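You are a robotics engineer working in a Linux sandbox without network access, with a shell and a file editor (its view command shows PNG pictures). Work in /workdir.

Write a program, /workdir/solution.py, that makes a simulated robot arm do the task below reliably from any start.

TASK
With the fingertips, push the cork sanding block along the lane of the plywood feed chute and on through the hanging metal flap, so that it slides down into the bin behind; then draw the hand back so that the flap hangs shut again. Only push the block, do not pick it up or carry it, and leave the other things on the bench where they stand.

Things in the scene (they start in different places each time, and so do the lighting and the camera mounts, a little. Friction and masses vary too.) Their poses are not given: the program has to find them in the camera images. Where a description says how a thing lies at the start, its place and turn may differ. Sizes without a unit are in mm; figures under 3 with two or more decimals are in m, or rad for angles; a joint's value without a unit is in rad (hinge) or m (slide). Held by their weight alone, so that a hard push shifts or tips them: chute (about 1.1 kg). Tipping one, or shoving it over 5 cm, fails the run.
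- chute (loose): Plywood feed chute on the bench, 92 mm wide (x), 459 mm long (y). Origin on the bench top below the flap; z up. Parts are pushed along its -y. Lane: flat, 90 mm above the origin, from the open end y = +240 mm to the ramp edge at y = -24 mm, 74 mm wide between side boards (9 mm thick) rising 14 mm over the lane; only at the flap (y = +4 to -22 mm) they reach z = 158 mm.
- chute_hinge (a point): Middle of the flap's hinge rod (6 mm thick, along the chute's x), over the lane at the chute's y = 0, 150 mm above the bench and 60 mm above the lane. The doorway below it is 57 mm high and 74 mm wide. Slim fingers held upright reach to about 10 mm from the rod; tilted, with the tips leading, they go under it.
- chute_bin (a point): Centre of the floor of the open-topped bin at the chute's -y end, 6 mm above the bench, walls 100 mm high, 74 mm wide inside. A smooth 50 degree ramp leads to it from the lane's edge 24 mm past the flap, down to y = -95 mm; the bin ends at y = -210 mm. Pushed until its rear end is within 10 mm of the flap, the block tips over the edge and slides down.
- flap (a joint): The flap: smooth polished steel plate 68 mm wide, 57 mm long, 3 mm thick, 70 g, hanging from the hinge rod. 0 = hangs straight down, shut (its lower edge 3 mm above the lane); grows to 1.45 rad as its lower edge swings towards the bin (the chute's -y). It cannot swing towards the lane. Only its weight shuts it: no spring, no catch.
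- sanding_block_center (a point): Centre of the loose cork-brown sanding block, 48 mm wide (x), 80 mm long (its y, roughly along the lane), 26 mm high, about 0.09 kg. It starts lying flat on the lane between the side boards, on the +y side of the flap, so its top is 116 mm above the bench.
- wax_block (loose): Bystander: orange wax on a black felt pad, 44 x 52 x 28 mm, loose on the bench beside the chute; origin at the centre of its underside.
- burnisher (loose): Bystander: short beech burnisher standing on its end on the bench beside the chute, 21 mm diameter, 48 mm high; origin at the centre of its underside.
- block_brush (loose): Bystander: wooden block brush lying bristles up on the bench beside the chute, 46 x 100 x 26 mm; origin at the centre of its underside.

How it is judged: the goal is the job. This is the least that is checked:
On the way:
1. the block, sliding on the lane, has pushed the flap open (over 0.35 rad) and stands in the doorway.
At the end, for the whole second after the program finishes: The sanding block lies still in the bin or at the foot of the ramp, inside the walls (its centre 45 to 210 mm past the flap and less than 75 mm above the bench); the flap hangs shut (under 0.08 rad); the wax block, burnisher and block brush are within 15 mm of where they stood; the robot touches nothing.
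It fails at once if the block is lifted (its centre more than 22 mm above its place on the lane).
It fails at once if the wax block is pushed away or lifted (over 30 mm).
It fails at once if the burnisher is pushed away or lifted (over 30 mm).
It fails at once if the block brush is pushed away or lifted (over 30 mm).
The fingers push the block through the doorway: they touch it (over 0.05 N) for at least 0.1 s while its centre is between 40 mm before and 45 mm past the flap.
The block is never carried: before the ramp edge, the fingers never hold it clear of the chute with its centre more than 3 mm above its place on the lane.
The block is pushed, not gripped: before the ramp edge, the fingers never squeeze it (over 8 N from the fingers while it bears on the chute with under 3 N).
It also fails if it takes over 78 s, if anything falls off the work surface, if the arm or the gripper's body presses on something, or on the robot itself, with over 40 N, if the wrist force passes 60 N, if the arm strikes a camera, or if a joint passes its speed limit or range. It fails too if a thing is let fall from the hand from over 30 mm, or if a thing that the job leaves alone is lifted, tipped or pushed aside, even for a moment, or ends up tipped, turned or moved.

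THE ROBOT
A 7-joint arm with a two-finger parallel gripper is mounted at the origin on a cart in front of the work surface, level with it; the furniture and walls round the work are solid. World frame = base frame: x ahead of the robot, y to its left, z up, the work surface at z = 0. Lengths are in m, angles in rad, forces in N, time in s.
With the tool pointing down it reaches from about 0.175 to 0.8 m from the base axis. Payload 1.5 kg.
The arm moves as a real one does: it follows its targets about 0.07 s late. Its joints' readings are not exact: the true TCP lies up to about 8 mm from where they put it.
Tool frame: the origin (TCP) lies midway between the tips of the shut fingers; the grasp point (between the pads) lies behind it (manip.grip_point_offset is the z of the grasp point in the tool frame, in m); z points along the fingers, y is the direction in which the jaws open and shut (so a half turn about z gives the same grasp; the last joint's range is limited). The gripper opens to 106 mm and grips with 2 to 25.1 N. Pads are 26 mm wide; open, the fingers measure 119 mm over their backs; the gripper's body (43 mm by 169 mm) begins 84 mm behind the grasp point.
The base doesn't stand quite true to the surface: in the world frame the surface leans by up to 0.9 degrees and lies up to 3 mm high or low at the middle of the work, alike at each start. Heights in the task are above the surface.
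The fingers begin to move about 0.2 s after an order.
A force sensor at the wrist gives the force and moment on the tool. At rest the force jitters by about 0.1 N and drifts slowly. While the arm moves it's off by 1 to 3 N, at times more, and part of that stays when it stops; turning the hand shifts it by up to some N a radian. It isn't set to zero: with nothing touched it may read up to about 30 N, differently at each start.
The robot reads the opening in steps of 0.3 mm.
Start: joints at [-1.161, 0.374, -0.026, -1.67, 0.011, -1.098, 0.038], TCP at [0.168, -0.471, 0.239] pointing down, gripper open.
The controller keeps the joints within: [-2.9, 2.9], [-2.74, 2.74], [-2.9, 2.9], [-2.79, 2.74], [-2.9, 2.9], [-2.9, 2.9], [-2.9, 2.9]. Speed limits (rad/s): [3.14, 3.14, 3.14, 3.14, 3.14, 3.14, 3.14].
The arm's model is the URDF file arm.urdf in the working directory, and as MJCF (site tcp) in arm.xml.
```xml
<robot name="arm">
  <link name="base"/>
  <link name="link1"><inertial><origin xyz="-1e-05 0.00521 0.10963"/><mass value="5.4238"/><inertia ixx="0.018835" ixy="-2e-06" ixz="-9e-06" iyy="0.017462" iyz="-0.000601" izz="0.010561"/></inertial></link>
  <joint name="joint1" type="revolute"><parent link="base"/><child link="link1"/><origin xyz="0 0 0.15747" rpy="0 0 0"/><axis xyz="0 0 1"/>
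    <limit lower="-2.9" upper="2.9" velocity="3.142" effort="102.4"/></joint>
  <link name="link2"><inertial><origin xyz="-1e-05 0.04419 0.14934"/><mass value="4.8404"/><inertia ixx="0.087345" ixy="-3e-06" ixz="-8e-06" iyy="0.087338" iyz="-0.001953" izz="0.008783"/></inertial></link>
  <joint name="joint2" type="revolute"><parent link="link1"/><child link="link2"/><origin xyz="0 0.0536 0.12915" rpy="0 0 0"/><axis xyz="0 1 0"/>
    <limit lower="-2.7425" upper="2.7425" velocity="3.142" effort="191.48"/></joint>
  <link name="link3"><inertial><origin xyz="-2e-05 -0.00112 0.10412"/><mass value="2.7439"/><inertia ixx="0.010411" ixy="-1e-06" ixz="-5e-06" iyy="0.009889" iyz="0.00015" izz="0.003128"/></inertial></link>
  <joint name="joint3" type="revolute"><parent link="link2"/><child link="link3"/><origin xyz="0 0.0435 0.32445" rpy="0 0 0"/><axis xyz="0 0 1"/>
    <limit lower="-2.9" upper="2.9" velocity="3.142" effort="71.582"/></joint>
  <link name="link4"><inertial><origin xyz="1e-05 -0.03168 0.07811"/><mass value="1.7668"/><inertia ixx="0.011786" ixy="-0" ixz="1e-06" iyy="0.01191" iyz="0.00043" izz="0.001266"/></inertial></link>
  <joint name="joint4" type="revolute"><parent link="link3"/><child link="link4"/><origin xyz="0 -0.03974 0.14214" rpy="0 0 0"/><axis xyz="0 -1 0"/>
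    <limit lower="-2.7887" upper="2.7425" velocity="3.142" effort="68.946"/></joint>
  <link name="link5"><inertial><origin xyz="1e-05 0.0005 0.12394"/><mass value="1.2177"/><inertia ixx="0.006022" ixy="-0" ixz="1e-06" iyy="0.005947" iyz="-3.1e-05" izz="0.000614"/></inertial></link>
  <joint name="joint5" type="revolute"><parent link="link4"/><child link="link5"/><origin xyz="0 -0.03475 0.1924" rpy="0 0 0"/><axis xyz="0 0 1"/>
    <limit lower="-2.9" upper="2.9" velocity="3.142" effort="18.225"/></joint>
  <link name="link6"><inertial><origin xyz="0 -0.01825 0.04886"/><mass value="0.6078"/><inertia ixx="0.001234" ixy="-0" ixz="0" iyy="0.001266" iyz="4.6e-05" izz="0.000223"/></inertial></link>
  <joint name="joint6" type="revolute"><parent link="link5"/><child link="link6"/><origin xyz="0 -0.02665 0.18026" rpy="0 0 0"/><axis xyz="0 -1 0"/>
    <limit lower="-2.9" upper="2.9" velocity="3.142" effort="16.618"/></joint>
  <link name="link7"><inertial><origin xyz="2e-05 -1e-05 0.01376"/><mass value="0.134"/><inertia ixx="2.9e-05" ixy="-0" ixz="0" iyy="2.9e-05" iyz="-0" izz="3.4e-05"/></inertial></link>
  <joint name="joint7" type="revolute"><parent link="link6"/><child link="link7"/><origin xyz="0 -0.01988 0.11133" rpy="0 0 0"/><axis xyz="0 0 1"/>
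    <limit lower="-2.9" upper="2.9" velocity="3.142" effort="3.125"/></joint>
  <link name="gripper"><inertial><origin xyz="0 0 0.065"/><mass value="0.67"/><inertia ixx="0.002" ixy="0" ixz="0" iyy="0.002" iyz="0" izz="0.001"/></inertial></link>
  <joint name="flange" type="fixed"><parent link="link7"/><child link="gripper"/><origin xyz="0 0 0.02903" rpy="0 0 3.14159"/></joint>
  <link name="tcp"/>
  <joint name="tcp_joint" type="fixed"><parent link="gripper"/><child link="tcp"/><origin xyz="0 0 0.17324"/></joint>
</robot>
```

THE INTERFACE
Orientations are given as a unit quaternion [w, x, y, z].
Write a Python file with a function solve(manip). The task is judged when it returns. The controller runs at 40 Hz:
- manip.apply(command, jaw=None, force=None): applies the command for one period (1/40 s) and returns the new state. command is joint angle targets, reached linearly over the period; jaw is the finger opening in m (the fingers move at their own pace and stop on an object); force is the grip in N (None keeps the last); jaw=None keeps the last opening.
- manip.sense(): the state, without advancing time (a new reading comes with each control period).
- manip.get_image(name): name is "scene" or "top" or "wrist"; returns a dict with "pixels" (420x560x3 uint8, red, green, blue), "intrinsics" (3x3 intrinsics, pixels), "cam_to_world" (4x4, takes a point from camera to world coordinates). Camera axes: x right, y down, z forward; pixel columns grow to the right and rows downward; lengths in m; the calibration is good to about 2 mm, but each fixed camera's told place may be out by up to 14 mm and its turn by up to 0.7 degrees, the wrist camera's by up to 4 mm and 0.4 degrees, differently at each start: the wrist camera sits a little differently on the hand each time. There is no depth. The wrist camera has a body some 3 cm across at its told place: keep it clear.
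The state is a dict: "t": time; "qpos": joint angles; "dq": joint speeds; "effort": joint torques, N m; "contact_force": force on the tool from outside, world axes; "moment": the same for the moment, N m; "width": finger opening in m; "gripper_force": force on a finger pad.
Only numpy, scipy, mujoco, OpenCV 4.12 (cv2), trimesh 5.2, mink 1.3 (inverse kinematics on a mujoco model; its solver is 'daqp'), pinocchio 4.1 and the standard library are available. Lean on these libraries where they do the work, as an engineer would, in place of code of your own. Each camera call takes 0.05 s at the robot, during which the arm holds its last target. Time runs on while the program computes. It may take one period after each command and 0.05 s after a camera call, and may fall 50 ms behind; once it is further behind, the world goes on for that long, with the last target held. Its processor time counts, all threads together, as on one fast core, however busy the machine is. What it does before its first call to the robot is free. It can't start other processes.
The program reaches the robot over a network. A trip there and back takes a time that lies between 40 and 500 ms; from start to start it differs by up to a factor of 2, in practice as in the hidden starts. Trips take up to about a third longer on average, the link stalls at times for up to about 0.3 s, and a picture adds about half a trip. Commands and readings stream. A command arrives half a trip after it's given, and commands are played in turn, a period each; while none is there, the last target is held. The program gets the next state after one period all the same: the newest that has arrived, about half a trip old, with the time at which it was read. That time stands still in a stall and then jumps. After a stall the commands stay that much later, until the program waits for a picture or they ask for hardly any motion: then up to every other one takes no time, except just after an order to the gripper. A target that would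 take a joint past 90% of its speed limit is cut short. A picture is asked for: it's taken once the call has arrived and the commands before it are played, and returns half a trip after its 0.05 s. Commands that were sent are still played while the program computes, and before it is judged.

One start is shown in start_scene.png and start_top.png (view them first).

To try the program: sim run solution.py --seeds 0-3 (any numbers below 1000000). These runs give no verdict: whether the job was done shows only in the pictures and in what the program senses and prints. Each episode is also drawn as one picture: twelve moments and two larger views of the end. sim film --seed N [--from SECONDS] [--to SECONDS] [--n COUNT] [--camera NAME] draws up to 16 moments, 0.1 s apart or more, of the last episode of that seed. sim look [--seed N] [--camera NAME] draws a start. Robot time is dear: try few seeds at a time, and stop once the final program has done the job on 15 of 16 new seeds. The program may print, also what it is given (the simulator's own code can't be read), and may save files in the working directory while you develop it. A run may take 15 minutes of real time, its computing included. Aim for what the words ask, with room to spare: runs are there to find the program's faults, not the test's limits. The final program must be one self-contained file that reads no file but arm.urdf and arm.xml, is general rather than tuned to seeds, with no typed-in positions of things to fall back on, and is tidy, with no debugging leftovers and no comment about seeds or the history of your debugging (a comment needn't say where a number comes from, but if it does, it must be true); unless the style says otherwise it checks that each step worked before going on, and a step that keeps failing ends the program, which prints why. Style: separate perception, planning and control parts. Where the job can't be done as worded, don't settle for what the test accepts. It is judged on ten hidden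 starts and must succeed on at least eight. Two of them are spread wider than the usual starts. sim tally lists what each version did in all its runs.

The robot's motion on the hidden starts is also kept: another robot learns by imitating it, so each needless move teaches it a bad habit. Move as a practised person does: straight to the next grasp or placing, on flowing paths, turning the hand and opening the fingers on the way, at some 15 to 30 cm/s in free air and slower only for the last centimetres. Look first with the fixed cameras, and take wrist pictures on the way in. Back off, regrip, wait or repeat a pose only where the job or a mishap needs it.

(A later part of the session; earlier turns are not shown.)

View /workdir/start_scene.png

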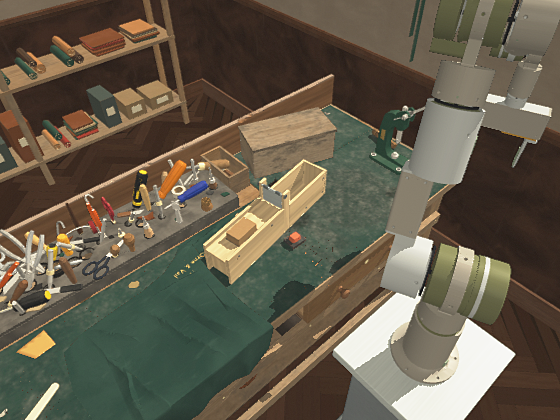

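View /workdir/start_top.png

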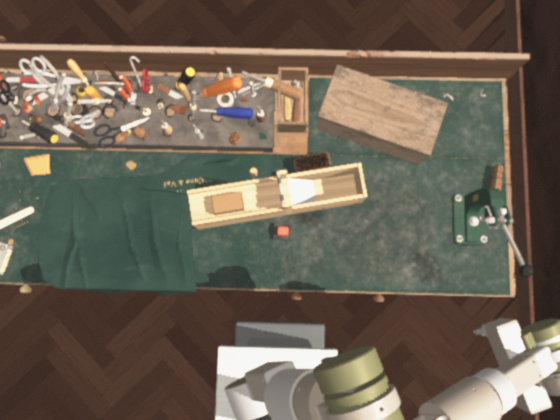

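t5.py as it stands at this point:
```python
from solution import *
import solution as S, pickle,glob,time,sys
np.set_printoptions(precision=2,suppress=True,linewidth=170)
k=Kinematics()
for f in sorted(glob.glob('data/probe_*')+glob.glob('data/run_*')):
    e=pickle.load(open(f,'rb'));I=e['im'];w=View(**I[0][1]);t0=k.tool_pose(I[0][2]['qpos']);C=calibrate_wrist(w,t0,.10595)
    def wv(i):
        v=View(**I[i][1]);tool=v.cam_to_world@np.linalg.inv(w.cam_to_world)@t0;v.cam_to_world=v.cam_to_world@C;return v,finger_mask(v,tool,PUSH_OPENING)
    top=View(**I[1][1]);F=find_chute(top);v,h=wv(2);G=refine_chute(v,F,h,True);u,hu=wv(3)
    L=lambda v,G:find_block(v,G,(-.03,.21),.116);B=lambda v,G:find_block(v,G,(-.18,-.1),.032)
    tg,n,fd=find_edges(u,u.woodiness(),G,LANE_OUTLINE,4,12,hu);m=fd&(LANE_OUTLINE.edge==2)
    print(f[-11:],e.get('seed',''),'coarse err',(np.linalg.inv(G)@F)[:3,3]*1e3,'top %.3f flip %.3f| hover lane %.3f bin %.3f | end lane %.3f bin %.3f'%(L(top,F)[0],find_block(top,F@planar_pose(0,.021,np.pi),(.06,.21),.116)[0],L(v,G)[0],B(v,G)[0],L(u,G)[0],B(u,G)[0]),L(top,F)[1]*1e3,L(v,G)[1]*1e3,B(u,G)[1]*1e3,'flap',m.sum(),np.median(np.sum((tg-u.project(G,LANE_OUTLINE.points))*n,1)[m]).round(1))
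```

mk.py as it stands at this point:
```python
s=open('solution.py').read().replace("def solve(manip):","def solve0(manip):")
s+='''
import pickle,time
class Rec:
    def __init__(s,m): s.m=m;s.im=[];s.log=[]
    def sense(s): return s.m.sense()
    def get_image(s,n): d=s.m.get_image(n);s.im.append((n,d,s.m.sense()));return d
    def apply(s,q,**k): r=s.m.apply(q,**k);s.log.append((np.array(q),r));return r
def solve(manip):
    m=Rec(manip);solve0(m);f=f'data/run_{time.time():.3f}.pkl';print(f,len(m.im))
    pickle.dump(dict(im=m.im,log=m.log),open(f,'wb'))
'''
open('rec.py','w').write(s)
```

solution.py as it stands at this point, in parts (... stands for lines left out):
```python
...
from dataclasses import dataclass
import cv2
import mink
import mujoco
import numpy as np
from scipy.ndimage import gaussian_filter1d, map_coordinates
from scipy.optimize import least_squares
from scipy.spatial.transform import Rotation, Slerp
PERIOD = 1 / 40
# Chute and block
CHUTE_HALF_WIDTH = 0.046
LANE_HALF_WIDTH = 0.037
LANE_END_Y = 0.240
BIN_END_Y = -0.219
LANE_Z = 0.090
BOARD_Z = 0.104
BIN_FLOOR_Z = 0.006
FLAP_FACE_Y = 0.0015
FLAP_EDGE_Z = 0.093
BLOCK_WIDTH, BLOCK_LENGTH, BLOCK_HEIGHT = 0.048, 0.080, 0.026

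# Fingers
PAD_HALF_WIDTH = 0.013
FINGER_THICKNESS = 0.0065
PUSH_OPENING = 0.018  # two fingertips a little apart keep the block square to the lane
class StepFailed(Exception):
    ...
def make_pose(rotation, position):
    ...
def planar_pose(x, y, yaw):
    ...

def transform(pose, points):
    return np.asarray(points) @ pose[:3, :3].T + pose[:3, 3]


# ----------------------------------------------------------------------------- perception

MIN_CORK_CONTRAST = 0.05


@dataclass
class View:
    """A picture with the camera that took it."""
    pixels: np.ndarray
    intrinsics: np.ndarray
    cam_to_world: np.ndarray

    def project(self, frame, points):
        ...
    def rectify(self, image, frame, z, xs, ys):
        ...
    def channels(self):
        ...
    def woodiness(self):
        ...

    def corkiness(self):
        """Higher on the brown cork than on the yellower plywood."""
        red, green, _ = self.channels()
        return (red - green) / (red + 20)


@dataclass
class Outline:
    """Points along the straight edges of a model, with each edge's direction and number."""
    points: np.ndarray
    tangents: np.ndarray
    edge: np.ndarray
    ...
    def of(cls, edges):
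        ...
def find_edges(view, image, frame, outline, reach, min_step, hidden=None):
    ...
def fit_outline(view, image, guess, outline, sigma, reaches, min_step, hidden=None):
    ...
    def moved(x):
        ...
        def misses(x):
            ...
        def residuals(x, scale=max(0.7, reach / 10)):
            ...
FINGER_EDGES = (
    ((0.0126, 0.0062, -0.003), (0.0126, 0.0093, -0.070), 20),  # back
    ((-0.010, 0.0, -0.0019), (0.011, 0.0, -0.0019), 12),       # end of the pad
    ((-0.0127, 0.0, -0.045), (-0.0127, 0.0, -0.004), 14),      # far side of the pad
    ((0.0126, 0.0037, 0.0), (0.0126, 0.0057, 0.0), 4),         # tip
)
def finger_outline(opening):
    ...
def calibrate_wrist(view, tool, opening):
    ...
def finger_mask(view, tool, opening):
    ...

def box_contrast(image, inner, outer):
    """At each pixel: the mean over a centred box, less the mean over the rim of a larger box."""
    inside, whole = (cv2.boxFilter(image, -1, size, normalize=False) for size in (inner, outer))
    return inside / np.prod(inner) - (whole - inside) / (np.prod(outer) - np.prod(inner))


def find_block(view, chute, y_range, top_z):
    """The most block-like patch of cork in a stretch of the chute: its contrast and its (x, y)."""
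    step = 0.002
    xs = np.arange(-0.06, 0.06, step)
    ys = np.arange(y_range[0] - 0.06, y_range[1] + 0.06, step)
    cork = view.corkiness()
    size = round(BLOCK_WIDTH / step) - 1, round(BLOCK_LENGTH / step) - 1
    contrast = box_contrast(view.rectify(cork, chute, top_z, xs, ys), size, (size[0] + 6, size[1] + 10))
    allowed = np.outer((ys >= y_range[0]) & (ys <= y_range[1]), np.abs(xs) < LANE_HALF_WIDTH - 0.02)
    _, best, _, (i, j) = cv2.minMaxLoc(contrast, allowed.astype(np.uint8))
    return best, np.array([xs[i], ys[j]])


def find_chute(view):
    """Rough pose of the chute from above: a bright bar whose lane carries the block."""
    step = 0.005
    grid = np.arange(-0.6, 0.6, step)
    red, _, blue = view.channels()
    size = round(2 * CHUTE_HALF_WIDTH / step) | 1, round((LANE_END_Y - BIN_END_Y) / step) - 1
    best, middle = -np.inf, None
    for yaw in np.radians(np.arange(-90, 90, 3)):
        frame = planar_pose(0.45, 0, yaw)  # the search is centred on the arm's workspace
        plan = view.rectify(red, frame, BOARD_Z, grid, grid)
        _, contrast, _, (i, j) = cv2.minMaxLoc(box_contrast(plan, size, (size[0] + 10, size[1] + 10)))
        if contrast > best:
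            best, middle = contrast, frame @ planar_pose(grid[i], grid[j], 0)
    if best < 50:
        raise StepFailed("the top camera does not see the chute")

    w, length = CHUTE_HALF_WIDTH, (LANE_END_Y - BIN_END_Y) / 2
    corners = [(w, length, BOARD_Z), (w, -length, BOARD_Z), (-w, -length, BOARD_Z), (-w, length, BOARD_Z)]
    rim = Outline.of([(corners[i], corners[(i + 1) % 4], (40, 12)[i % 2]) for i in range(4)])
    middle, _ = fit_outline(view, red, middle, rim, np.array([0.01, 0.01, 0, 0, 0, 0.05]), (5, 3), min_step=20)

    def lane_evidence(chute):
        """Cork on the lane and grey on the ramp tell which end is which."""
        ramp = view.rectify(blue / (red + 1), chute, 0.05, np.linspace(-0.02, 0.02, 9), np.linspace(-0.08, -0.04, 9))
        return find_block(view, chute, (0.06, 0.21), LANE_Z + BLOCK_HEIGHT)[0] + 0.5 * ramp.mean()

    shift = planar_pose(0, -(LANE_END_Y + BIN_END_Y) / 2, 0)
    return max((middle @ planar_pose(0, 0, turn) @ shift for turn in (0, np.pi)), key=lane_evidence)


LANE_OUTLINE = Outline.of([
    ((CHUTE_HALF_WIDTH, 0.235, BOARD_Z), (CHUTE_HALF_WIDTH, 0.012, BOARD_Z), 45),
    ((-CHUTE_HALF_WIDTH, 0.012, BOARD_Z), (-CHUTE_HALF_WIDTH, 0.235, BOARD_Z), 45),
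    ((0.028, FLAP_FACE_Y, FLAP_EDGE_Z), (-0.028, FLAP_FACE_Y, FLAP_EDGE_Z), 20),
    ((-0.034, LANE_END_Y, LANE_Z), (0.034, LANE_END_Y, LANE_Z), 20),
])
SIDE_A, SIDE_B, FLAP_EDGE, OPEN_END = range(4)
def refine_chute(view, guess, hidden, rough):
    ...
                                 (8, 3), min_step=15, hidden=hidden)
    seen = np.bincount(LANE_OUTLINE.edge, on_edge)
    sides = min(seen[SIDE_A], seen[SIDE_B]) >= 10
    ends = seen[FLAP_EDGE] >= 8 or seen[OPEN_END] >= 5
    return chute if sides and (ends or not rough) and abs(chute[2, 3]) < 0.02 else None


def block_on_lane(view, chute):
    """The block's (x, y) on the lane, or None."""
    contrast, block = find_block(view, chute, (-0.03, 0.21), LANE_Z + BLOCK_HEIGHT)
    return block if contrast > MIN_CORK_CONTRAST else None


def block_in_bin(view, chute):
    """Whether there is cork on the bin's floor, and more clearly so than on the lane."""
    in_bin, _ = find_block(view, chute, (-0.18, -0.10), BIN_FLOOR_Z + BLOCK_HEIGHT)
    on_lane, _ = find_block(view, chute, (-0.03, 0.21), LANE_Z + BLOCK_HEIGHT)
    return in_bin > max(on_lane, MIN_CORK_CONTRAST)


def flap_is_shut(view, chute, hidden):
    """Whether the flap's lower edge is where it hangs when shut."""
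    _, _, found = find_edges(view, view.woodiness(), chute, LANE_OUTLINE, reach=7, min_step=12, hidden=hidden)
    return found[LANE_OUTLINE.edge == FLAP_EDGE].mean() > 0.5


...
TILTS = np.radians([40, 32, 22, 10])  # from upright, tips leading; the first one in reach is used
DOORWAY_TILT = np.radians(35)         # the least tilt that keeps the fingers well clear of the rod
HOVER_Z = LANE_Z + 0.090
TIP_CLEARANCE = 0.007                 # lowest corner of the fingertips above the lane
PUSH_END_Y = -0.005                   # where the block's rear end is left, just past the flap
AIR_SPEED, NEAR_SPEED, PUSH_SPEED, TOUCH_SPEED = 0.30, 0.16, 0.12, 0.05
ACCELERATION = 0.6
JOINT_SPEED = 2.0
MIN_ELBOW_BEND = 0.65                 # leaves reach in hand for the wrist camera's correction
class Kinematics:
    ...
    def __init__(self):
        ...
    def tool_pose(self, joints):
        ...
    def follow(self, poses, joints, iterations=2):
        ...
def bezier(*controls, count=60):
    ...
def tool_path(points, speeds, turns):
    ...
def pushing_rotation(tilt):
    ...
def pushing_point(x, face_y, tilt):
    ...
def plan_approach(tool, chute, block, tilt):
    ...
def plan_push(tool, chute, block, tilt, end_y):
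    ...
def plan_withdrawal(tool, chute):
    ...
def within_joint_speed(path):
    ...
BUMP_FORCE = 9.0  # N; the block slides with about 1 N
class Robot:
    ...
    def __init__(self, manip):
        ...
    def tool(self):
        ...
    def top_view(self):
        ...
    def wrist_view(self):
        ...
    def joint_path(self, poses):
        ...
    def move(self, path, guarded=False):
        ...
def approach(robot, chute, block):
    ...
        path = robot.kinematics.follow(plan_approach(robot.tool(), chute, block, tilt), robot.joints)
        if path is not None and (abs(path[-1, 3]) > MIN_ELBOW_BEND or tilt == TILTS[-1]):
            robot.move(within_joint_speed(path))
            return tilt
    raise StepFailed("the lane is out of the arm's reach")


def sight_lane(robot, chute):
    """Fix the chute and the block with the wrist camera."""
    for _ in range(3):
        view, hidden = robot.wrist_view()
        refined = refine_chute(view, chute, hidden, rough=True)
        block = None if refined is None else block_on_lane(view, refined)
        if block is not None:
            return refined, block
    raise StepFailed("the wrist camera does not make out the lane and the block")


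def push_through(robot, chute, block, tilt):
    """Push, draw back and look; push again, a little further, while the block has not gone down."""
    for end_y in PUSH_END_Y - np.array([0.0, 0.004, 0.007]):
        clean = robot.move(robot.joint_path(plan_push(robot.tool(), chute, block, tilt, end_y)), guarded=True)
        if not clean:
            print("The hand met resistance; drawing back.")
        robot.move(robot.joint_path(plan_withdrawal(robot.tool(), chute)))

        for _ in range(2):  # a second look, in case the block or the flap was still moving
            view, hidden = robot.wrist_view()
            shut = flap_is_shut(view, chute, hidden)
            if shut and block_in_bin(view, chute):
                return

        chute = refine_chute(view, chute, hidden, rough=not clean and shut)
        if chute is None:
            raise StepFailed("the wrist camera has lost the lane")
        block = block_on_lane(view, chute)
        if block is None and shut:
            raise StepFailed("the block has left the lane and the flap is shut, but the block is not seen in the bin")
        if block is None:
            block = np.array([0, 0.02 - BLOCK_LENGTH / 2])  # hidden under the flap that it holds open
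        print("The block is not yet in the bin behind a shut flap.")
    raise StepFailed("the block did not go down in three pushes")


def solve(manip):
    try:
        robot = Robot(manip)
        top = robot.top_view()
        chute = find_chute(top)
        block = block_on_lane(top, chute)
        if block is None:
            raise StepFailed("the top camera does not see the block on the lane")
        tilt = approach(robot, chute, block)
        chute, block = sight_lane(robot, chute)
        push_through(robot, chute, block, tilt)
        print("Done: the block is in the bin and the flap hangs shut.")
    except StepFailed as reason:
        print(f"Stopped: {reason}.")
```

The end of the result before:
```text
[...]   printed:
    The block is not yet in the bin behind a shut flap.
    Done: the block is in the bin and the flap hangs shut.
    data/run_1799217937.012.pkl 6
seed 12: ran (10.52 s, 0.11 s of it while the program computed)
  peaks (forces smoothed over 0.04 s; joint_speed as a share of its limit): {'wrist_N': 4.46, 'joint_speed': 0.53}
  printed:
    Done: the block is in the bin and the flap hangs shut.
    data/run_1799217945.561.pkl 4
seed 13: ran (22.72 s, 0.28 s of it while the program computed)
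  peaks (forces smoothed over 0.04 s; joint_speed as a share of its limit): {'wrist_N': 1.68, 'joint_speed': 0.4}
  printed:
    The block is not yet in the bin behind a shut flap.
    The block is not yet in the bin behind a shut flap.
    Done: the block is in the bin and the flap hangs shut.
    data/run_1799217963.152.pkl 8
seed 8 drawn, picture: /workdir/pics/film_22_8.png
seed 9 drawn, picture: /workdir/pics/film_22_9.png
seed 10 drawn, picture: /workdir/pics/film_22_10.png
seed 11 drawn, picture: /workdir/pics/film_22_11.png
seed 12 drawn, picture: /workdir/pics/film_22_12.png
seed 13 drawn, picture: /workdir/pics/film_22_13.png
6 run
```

```bash
cd /workdir; python t5.py | tail -6; python - <<'E'
import pickle,numpy as np,cv2
rows=[]
for f in ('937.012','963.152'):
    I=pickle.load(open(f'data/run_1799217{f}.pkl','rb'))['im']
    t=[i[1]['pixels'][:,130:430,::-1] for i in I[2:]];t+=[t[0]*0]*(6-len(t));rows.append(np.hstack(t))
cv2.imwrite('pics/m_w.png',np.vstack(rows))
E
```

View /workdir/pics/m_w.png

```text
924.670.pkl  coarse err [-2.56 10.22 -0.88] top 0.142 flip 0.048| hover lane 0.134 bin 0.065 | end lane 0.038 bin 0.102 [ -4. 102.] [  0. 110.] [   2. -118.] flap 20 1.0
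927.510.pkl  coarse err [0.83 0.15 0.48] top 0.144 flip 0.058| hover lane 0.195 bin 0.026 | end lane 0.057 bin 0.137 [  2. 122.] [  4. 128.] [   2. -148.] flap 20 1.1
930.772.pkl  coarse err [16.86 13.6  -0.88] top 0.124 flip 0.080| hover lane 0.147 bin -0.000 | end lane 0.034 bin 0.084 [ -4. 158.] [  2. 166.] [  -2. -146.] flap 20 2.9
937.012.pkl  coarse err [-15.07   1.42  -0.91] top 0.096 flip 0.065| hover lane 0.112 bin 0.009 | end lane 0.062 bin 0.059 [ -6. 158.] [ -4. 164.] [   2. -118.] flap 20 1.9
945.561.pkl  coarse err [-2.24 16.94  0.31] top 0.132 flip 0.059| hover lane 0.120 bin 0.030 | end lane 0.038 bin 0.121 [ -4. 110.] [ -2. 118.] [   4. -122.] flap 20 1.6
963.152.pkl  coarse err [13.24 14.5  -0.52] top 0.098 flip 0.060| hover lane 0.098 bin 0.000 | end lane 0.062 bin 0.059 [-10. 158.] [ -2. 164.] [   2. -120.] flap 20 -2.2
```

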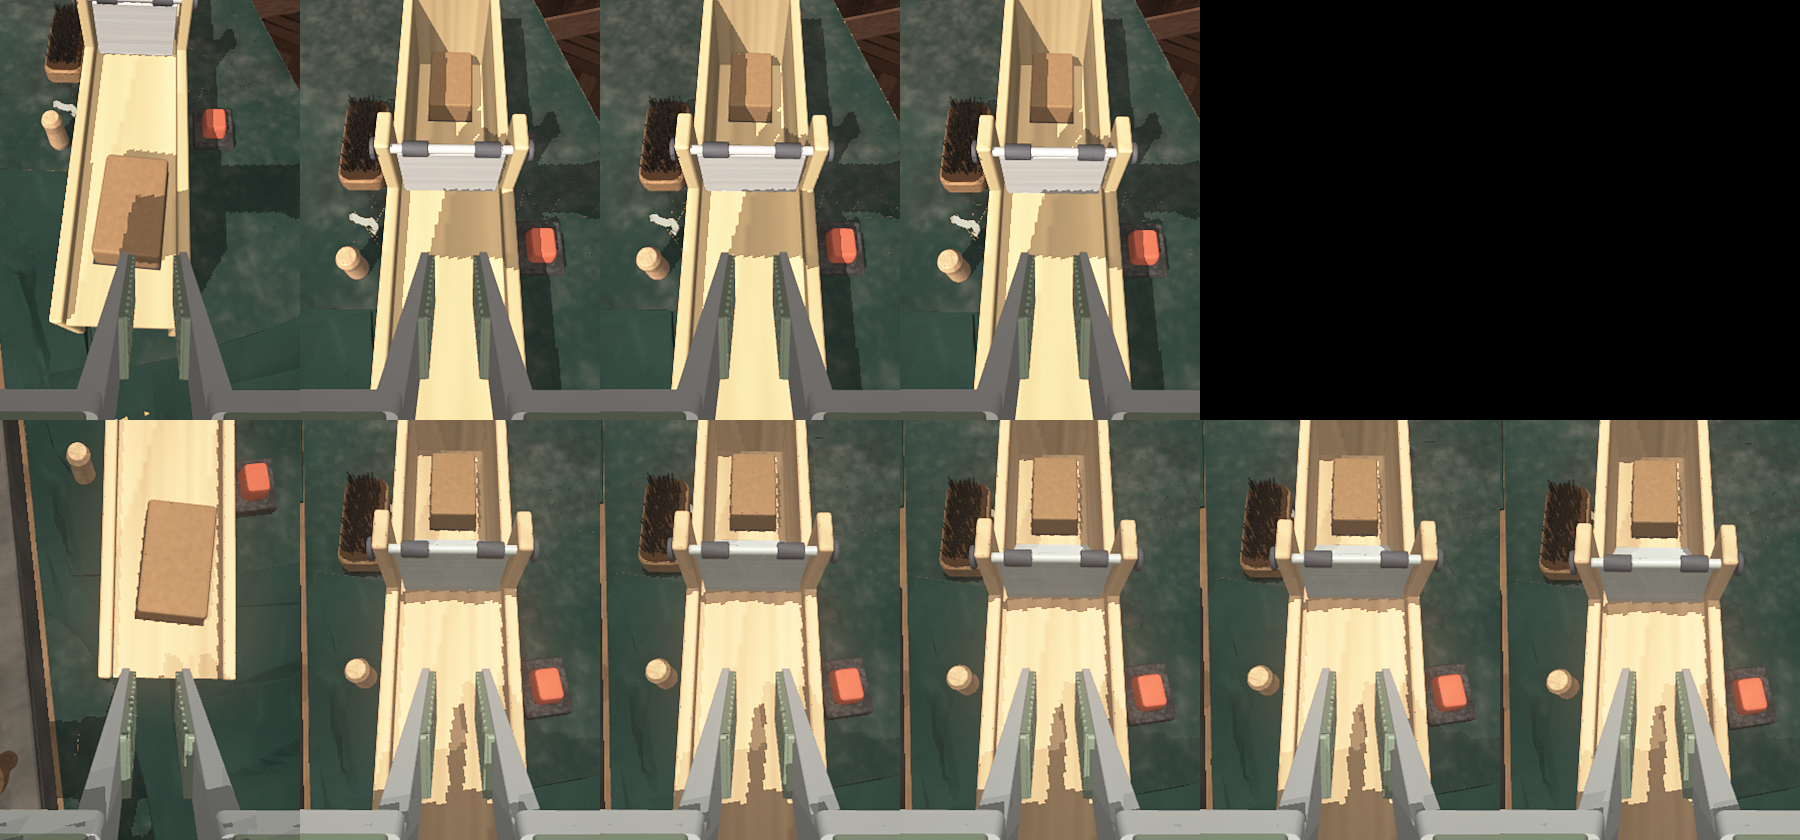

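```bash
cd /workdir; cat > t7.py <<'E'
from solution import *
import pickle,glob
np.set_printoptions(precision=2,suppress=True,linewidth=190)
k=Kinematics();tiles=[]
def feat(p):
    r,g,b=cv2.split(p.astype(np.float32));return (r-g)/np.maximum(r-b,10)
for f in sorted(glob.glob('data/probe_*')+glob.glob('data/run_*')):
    e=pickle.load(open(f,'rb'));I=e['im'];w=View(**I[0][1]);t0=k.tool_pose(I[0][2]['qpos']);C=calibrate_wrist(w,t0,.10595)
    def wv(i):
        v=View(**I[i][1]);tool=v.cam_to_world@np.linalg.inv(w.cam_to_world)@t0;v.cam_to_world=v.cam_to_world@C;return v,finger_mask(v,tool,PUSH_OPENING)
    top=View(**I[1][1]);F=find_chute(top);v,h=wv(2);G=refine_chute(v,F,h,True);u,hu=wv(3)
    out=[]
    for vv,rng,z in ((v,(-.03,.21),.116),(u,(-.18,-.1),.032),(u,(-.03,.21),.116)):
        c,b=find_block(vv,G,rng,z);xs=b[0]+np.linspace(-.016,.016,9);ys=b[1]+np.linspace(-.03,.03,15)
        p=vv.rectify(vv.pixels,G,z,xs,ys)
        out+=[np.percentile(vv.rectify(vv.corkiness(),G,z,xs,ys),[25,50]),np.percentile(feat(p),[25,50])]
    p=u.rectify(u.pixels,G,.06,np.linspace(-.02,.02,9),np.linspace(-.21,-.2,5))
    print(f[-11:],*out,'wall',np.median(u.rectify(u.corkiness(),G,.06,np.linspace(-.02,.02,9),np.linspace(-.21,-.2,5))).round(2),np.median(feat(p)).round(2))
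    tiles.append(np.vstack([np.clip(u.corkiness()*800,0,255)[:300,190:370],np.clip((feat(u.pixels)-.1)*450,0,255)[:300,190:370]]).astype(np.uint8))
cv2.imwrite('pics/m_w.png',np.hstack(tiles))
E
python t7.py
```

View /workdir/pics/m_w.png

```text
696.858.pkl [0.21 0.21] [0.49 0.5 ] [0.21 0.21] [0.49 0.5 ] [0.07 0.14] [0.3  0.39] wall 0.14 0.4
700.881.pkl [0.2  0.21] [0.48 0.49] [0.2 0.2] [0.48 0.49] [0.04 0.13] [0.17 0.38] wall 0.14 0.42
701.310.pkl [0.2  0.21] [0.48 0.48] [0.21 0.21] [0.48 0.49] [-0.02  0.04] [-0.1   0.13] wall 0.12 0.36
704.157.pkl [0.23 0.23] [0.52 0.52] [0.21 0.23] [0.51 0.51] [0.04 0.05] [0.18 0.21] wall 0.15 0.4
924.670.pkl [0.22 0.22] [0.49 0.5 ] [0.2  0.22] [0.49 0.5 ] [0.06 0.07] [0.21 0.24] wall 0.15 0.43
927.510.pkl [0.24 0.24] [0.51 0.52] [0.23 0.24] [0.52 0.53] [0.01 0.1 ] [0.03 0.43] wall 0.17 0.44
930.772.pkl [0.2 0.2] [0.47 0.47] [0.2  0.21] [0.48 0.49] [0.01 0.04] [0.06 0.15] wall 0.12 0.36
937.012.pkl [0.21 0.22] [0.51 0.52] [0.15 0.2 ] [0.42 0.51] [0.06 0.14] [0.25 0.41] wall 0.14 0.39
945.561.pkl [0.2 0.2] [0.48 0.49] [0.2 0.2] [0.48 0.49] [0.   0.07] [0.   0.23] wall 0.11 0.35
963.152.pkl [0.2  0.21] [0.49 0.5 ] [0.18 0.2 ] [0.48 0.49] [0.07 0.12] [0.26 0.39] wall 0.0 0.0
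```

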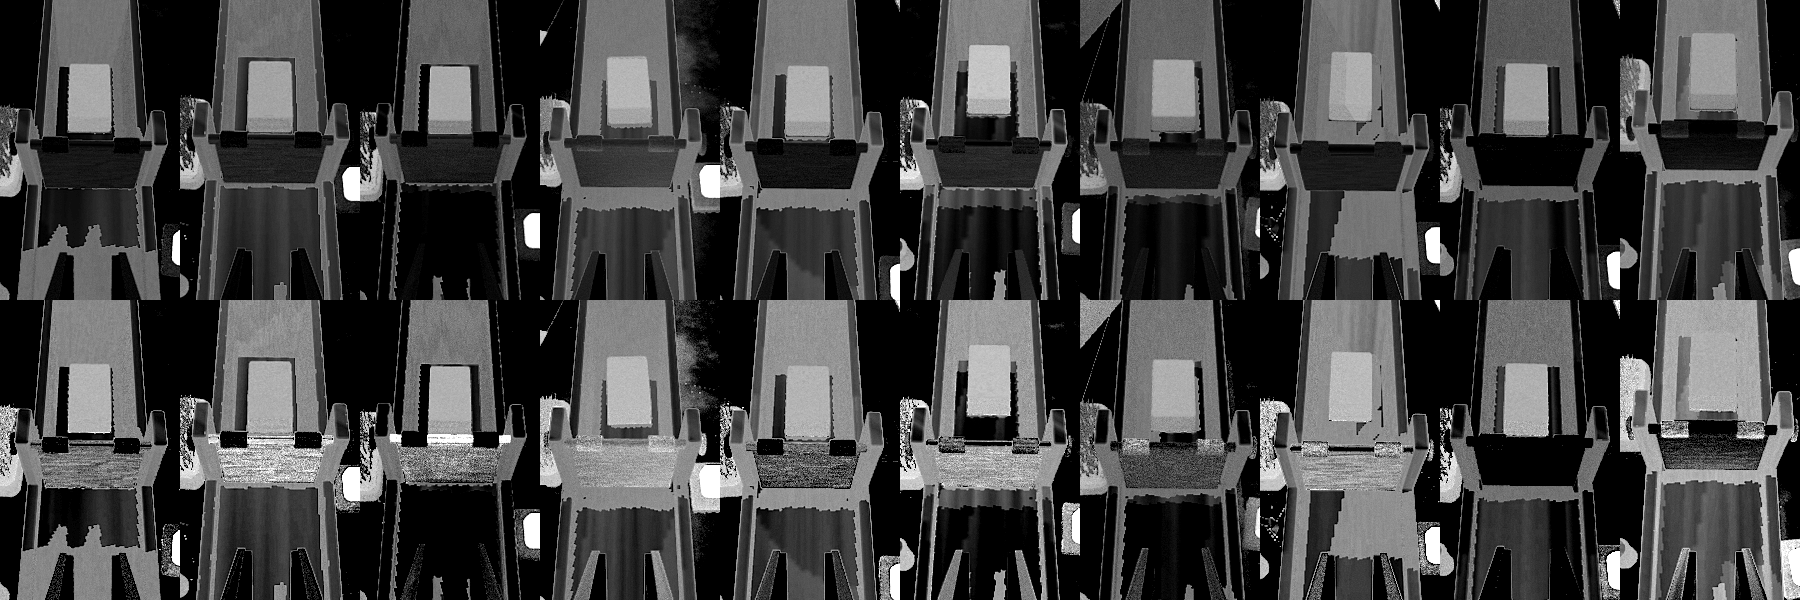

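```bash
cd /workdir; python - <<'E'
s=open('solution.py').read()
def between(a,b,new):
    global s
    i=s.index(a);j=s.index(b,i);s=s[:i]+new+s[j:]
between("MIN_CORK_CONTRAST = 0.05","@dataclass",'''# Where to look for the block: the range of its centre's y, and the height of its top.
ON_LANE = ((-0.03, 0.21), LANE_Z + BLOCK_HEIGHT)
IN_BIN = ((-0.18, -0.10), BIN_FLOOR_Z + BLOCK_HEIGHT)
MIN_CORKINESS = 0.13
CORKINESS_TOLERANCE = 0.035  # cork keeps its corkiness in the shade; shaded plywood stays further below


''')
between("def find_block","def find_chute",'''def find_block(view, chute, place):
    """The most cork-coloured block-sized patch in a part of the chute: its corkiness and its (x, y)."""
    (y_min, y_max), top_z = place
    step = 0.002
    columns, rows = round(BLOCK_WIDTH / step) - 1, round(BLOCK_LENGTH / step) - 1
    xs = np.arange(-LANE_HALF_WIDTH, LANE_HALF_WIDTH + step / 2, step)
    ys = np.arange(y_min - BLOCK_LENGTH / 2, y_max + BLOCK_LENGTH / 2, step)
    plan = view.rectify(view.corkiness(), chute, top_z, xs, ys)
    _, _, _, (i, j) = cv2.minMaxLoc(cv2.matchTemplate(plan, np.ones((rows, columns), np.float32), cv2.TM_CCORR))
    return np.median(plan[j:j + rows, i:i + columns]), np.array([xs[i + columns // 2], ys[j + rows // 2]])


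''')
s=s.replace("find_block(view, chute, (0.06, 0.21), LANE_Z + BLOCK_HEIGHT)[0]","find_block(view, chute, ON_LANE)[0]")
between("def block_on_lane","def flap_is_shut","")
between("def sight_lane","def solve",'''def sight_lane(robot, chute):
    """Fix the chute and the block with the wrist camera, and learn the block's colour."""
    for _ in range(3):
        view, hidden = robot.wrist_view()
        refined = refine_chute(view, chute, hidden, rough=True)
        if refined is not None:
            corkiness, block = find_block(view, refined, ON_LANE)
            if corkiness > MIN_CORKINESS:
                return refined, block, corkiness
    raise StepFailed("the wrist camera does not make out the lane and the block")


def push_through(robot, chute, block, corkiness, tilt):
    """Push, draw back and look; push again, a little further, while the block has not gone down."""
    least_corkiness = corkiness - CORKINESS_TOLERANCE
    for end_y in PUSH_END_Y - np.array([0.0, 0.004, 0.007]):
        clean = robot.move(robot.joint_path(plan_push(robot.tool(), chute, block, tilt, end_y)), guarded=True)
        if not clean:
            print("The hand met resistance; drawing back.")
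        robot.move(robot.joint_path(plan_withdrawal(robot.tool(), chute)))

        for _ in range(2):  # a second look, in case the block or the flap was still moving
            view, hidden = robot.wrist_view()
            shut = flap_is_shut(view, chute, hidden)
            if shut and find_block(view, chute, IN_BIN)[0] > least_corkiness:
                return

        chute = refine_chute(view, chute, hidden, rough=False)
        if chute is None:
            raise StepFailed("the wrist camera has lost the lane")
        seen, block = find_block(view, chute, ON_LANE)
        if seen < least_corkiness:
            if shut:
                raise StepFailed("the block has left the lane and the flap is shut, but it is not seen in the bin")
            block = np.array([0, 0.02 - BLOCK_LENGTH / 2])  # hidden under the flap that it holds open
        print("The block has not gone down.")
    raise StepFailed("the block did not go down in three pushes")


''')
s=s.replace('''        block = block_on_lane(top, chute)
        if block is None:
''','''        corkiness, block = find_block(top, chute, ON_LANE)
        if corkiness < MIN_CORKINESS:
''').replace('''        chute, block = sight_lane(robot, chute)
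        push_through(robot, chute, block, tilt)''','''        chute, block, corkiness = sight_lane(robot, chute)
        push_through(robot, chute, block, corkiness, tilt)''')
open('solution.py','w').write(s)
E
cat > t5.py <<'E'
from solution import *
import solution as S, pickle,glob,time,sys
np.set_printoptions(precision=1,suppress=True,linewidth=200)
k=Kinematics()
def ramp(v,F):
    r,_,b=v.channels();return v.rectify(b/(r+1),F,.05,np.linspace(-.02,.02,9),np.linspace(-.08,-.04,9)).mean()
for f in sorted(glob.glob('data/probe_*')+glob.glob('data/run_*'))[int(sys.argv[1]):]:
    e=pickle.load(open(f,'rb'));I=e['im'];w=View(**I[0][1]);t0=k.tool_pose(I[0][2]['qpos']);C=calibrate_wrist(w,t0,.10595)
    def wv(i):
        v=View(**I[i][1]);tool=v.cam_to_world@np.linalg.inv(w.cam_to_world)@t0;v.cam_to_world=v.cam_to_world@C;return v,finger_mask(v,tool,PUSH_OPENING),tool
    top=View(**I[1][1]);F=find_chute(top);v,h,tl=wv(2);G=refine_chute(v,F,h,True);u,hu,_=wv(3)
    L=lambda v,G:find_block(v,G,ON_LANE);B=lambda v,G:find_block(v,G,IN_BIN);Ff=F@planar_pose(0,.021,np.pi)
    G2=refine_chute(u,G,hu,False)
    tg,n,fd=find_edges(u,u.woodiness(),G,LANE_OUTLINE,7,12,hu);m=fd&(LANE_OUTLINE.edge==2)
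    fo=np.array([s['contact_force'] for q,s in e['log']]);fo=fo[-160:]-fo[-160]
    print(f[-11:-4],np.r_[G[:3,3]*1e3,np.degrees(np.arctan2(G[1,0],G[0,0]))],'tilt %.0f'%np.degrees(np.arccos(-tl[2,2])),'cerr',(np.linalg.inv(G)@F)[:2,3]*1e3,'top %.2f/%.2f ramp %.2f/%.2f| hov %.2f end lane %.2f bin %.2f'%(L(top,F)[0],L(top,Ff)[0],ramp(top,F),ramp(top,Ff),L(v,G)[0],L(u,G)[0],B(u,G)[0]),L(top,F)[1]*1e3,L(v,G)[1]*1e3,B(u,G)[1]*1e3,'flap',m.sum(),'d',(np.linalg.inv(G)@G2)[:3,3]*1e3,'F',np.abs(fo).max(0))
E
python t5.py 0
```

```text
696.858 [529.5 -67.6   0.9 -15.2] tilt 40 cerr [10.4 14.6] top 0.19/0.05 ramp 0.91/0.84| hov 0.21 end lane 0.07 bin 0.21 [ -1. 142.] [  1. 152.] [   3. -150.] flap 20 d [ 1.8  0.4 -0.5] F [1.3 1.8 6.1]
700.881 [438.9 -95.1  -0.8   1.7] tilt 40 cerr [ 2.1 -7.4] top 0.17/0.06 ramp 0.96/0.74| hov 0.20 end lane 0.08 bin 0.20 [ -7. 126.] [ -5. 126.] [   1. -144.] flap 20 d [ 1.  -2.4  0.7] F [1.6 2.6 7.7]
701.310 [532.8 -13.    2.6 -15.2] tilt 40 cerr [-13.5   6.7] top 0.15/0.02 ramp 0.96/0.79| hov 0.21 end lane 0.05 bin 0.21 [ -1. 118.] [  1. 124.] [  -1. -140.] flap 20 d [ 1.  -1.4 -2.2] F [1.3 1.9 6.4]
704.157 [510.2 159.5  -1.6  14.5] tilt 40 cerr [-5.6 26.7] top 0.19/0.13 ramp 0.93/0.77| hov 0.23 end lane 0.09 bin 0.23 [ -5. 122.] [ -3. 132.] [  -1. -158.] flap 20 d [1.2 2.1 0.1] F [2.1 1.9 7.1]
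924.670 [489.4  55.8   0.9 -13. ] tilt 40 cerr [-2.6 10.2] top 0.19/0.07 ramp 0.97/0.65| hov 0.22 end lane 0.15 bin 0.22 [ -5. 102.] [ -1. 110.] [   1. -142.] flap 20 d [ 0.9  0.4 -0.9] F [2.1 1.8 1.4]
927.510 [470.3  -0.7  -0.5   8.7] tilt 40 cerr [0.8 0.2] top 0.17/0.05 ramp 0.95/0.75| hov 0.24 end lane 0.05 bin 0.25 [  3. 122.] [  5. 128.] [   1. -170.] flap 20 d [ 1.3  0.7 -0.5] F [1.4 1.5 2.5]
930.772 [556.1 -55.9   0.9   8.4] tilt 40 cerr [16.9 13.6] top 0.16/0.13 ramp 0.94/0.92| hov 0.20 end lane 0.12 bin 0.21 [ -3. 158.] [  1. 166.] [   1. -146.] flap 20 d [ 1.7  2.4 -0.2] F [0.9 1.5 1.7]
937.012 [500.7 -20.4   0.9 -17.3] tilt 40 cerr [-15.1   1.4] top 0.17/0.14 ramp 0.90/0.86| hov 0.22 end lane 0.15 bin 0.22 [ -9. 156.] [ -5. 164.] [   1. -162.] flap 20 d [ 1.8  1.1 -0.7] F [1.  1.7 1.4]
945.561 [473.9 -21.9  -0.3 -12.1] tilt 40 cerr [-2.2 16.9] top 0.18/0.06 ramp 0.99/0.67| hov 0.20 end lane 0.08 bin 0.20 [ -3. 110.] [ -1. 118.] [   5. -138.] flap 20 d [ 1.2  1.2 -0.1] F [0.9 1.8 2.1]
963.152 [541.8  88.9   0.5  -9.3] tilt 22 cerr [13.2 14.5] top 0.18/0.09 ramp 0.97/0.85| hov 0.21 end lane 0.14 bin 0.20 [-11. 158.] [ -5. 164.] [   1. -148.] flap 20 d [ 2.  -1.7  0.2] F [1.9 1.2 1.1]
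```

```bash
cd /workdir; cat > t8.py <<'E'
from solution import *
import pickle,glob
V=[pickle.load(open(f,'rb'))['top'] for f in sorted(glob.glob('data/start_*'))]+[pickle.load(open(f,'rb'))['im'][1][1] for f in sorted(glob.glob('data/run_*'))]
T=[]
for e in V:
    v=View(**e);F=find_chute(v);T.append(v.rectify(v.pixels,F,.104,np.arange(-.06,.06,.001),np.arange(-.24,.26,.001))[...,::-1])
    r,g,b=v.channels();o=[]
    for H in (F,F@planar_pose(0,.021,np.pi)):
        rod=v.rectify(r,H,.15,np.linspace(-.024,.024,25),np.linspace(-.006,.006,7))
        ramp=v.rectify((g-b)/(g+1),H,.05,np.linspace(-.02,.02,9),np.linspace(-.08,-.04,9))
        rs=v.rectify((r-b)/(r+1),H,.15,np.linspace(-.024,.024,25),np.linspace(-.006,.006,7))
        o+=['| cork %.2f rod %3.0f rodsat %.2f ramp %.2f'%(find_block(v,H,ON_LANE)[0],rod.min(0).mean(),rs.min(0).mean(),np.median(ramp))]
    print(*o)
cv2.imwrite('pics/m_w.png',np.hstack(T[:15]))
E
python t8.py
```

View /workdir/pics/m_w.png

```text
| cork 0.19 rod 179 rodsat 0.08 ramp 0.06 | cork 0.13 rod 246 rodsat 0.16 ramp 0.17
| cork 0.19 rod 173 rodsat 0.07 ramp 0.05 | cork 0.05 rod 247 rodsat 0.12 ramp 0.14
| cork 0.17 rod 188 rodsat 0.05 ramp 0.02 | cork 0.06 rod 247 rodsat 0.15 ramp 0.15
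| cork 0.18 rod 150 rodsat 0.05 ramp 0.03 | cork 0.03 rod 247 rodsat 0.16 ramp 0.14
| cork 0.17 rod 204 rodsat 0.08 ramp 0.02 | cork 0.15 rod 246 rodsat 0.16 ramp 0.15
| cork 0.15 rod 193 rodsat 0.07 ramp 0.02 | cork 0.06 rod 244 rodsat 0.11 ramp 0.11
| cork 0.15 rod 187 rodsat 0.06 ramp 0.02 | cork 0.02 rod 247 rodsat 0.07 ramp 0.11
| cork 0.16 rod 189 rodsat 0.06 ramp 0.02 | cork 0.13 rod 247 rodsat 0.09 ramp 0.07
| cork 0.19 rod 197 rodsat 0.10 ramp 0.02 | cork 0.07 rod 247 rodsat 0.11 ramp 0.27
| cork 0.17 rod 198 rodsat 0.08 ramp 0.04 | cork 0.05 rod 247 rodsat 0.13 ramp 0.15
| cork 0.16 rod 175 rodsat 0.05 ramp 0.03 | cork 0.13 rod 245 rodsat 0.10 ramp 0.08
| cork 0.17 rod 186 rodsat 0.04 ramp 0.05 | cork 0.14 rod 245 rodsat 0.15 ramp 0.13
| cork 0.18 rod 187 rodsat 0.03 ramp 0.00 | cork 0.06 rod 247 rodsat 0.14 ramp 0.26
| cork 0.18 rod 184 rodsat 0.07 ramp 0.02 | cork 0.09 rod 247 rodsat 0.15 ramp 0.13
```

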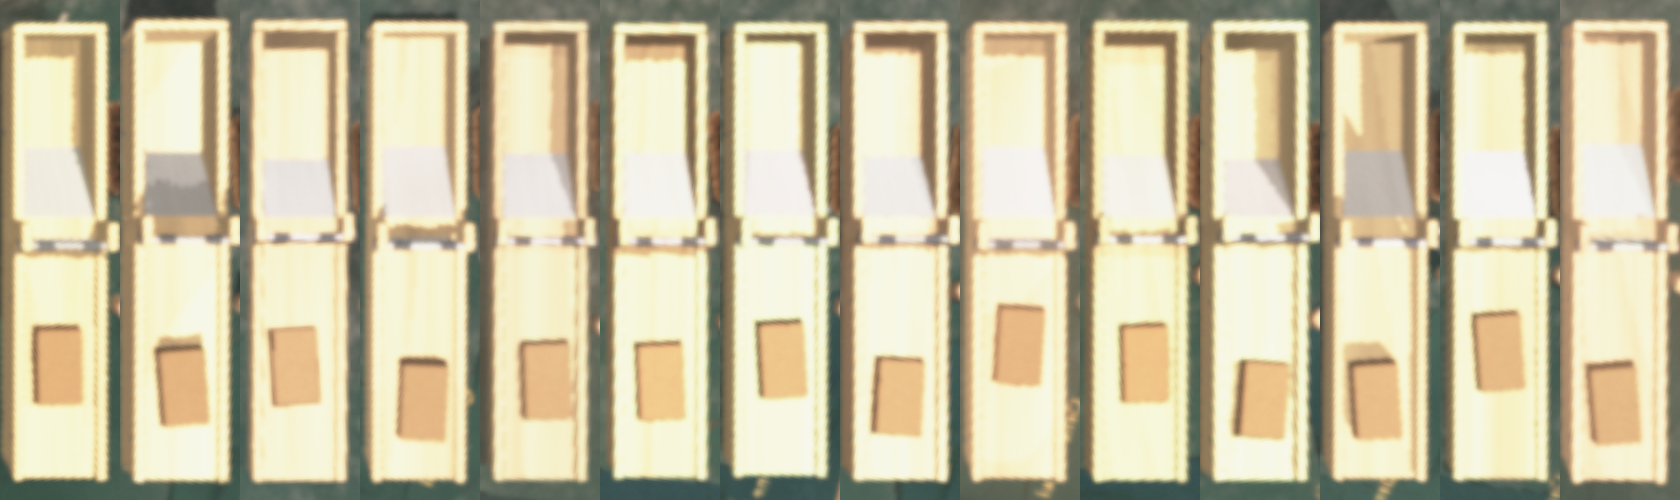

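```bash
cd /workdir; python - <<'E'
s=open('solution.py').read()
def between(a,b,new):
    global s
    i=s.index(a);j=s.index(b,i);s=s[:i]+new+s[j:]
between("    def lane_evidence","    shift = planar_pose",'''    def lane_evidence(chute):
        """Cork on the lane, a grey ramp and a dark hinge tell which end is which."""
        across = np.linspace(-0.024, 0.024, 25)
        ramp = view.rectify((green - blue) / (green + 1), chute, 0.05, across, np.linspace(-0.08, -0.04, 9))
        hinge = view.rectify(red / 255, chute, HINGE_Z, across, np.linspace(-0.006, 0.006, 7))
        return find_block(view, chute, ON_LANE)[0] - np.median(ramp) - 0.5 * hinge.min(axis=0).mean()

''')
s=s.replace("    red, _, blue = view.channels()\n    size","    red, green, blue = view.channels()\n    size")
s=s.replace("BIN_FLOOR_Z = 0.006\n","BIN_FLOOR_Z = 0.006\nHINGE_Z = 0.150\n").replace("MIN_CORKINESS = 0.13","MIN_CORKINESS = 0.10")
s=s.replace("(0.034, LANE_END_Y, LANE_Z), 20)","(0.034, LANE_END_Y, LANE_Z), 28)")
open('solution.py','w').write(s)
E
python t8.py | wc -l; python t5.py 0 | cut -c1-70; python mk.py; sed 's/np.array(\[0.0, 0.004, 0.007\])/np.array([-0.035, 0.004, 0.007])/' rec.py > short.py; sim run short.py --seeds 11; sim film --seed 11 --from 7 --n 16 --camera wrist
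```

```text
14
696.858 [529.6 -67.4   1.1 -15.2] tilt 40 cerr [10.4 14.4] top 0.19/0.
700.881 [438.9 -95.1  -0.7   1.7] tilt 40 cerr [ 2.1 -7.3] top 0.17/0.
701.310 [532.9 -13.    2.7 -15.2] tilt 40 cerr [-13.5   6.6] top 0.15/
704.157 [508.9 164.   -0.8  14.5] tilt 40 cerr [-5.5 22.1] top 0.19/0.
924.670 [489.8  57.7   2.5 -12.9] tilt 40 cerr [-2.5  8.4] top 0.19/0.
927.510 [470.1   1.3   1.    8.8] tilt 40 cerr [ 0.8 -1.9] top 0.17/0.
930.772 [556.1 -55.9   0.9   8.4] tilt 40 cerr [16.9 13.6] top 0.16/0.
937.012 [500.7 -20.4   0.9 -17.3] tilt 40 cerr [-15.1   1.4] top 0.17/
945.561 [474.4 -19.1   1.6 -12. ] tilt 40 cerr [-2.1 14.2] top 0.18/0.
963.152 [541.8  88.9   0.5  -9.3] tilt 22 cerr [13.2 14.5] top 0.18/0.
seed 11: ran (16.82 s, 0.1 s of it while the program computed)
  peaks (forces smoothed over 0.04 s; joint_speed as a share of its limit): {'wrist_N': 2.25, 'joint_speed': 0.51}
  printed:
    The block has not gone down.
    Done: the block is in the bin and the flap hangs shut.
    data/run_1799218168.686.pkl 6
seed 11 drawn, picture: /workdir/pics/film_23_11.png
1 run
picture: /workdir/pics/part_0_11.png
```

View /workdir/pics/part_0_11.png

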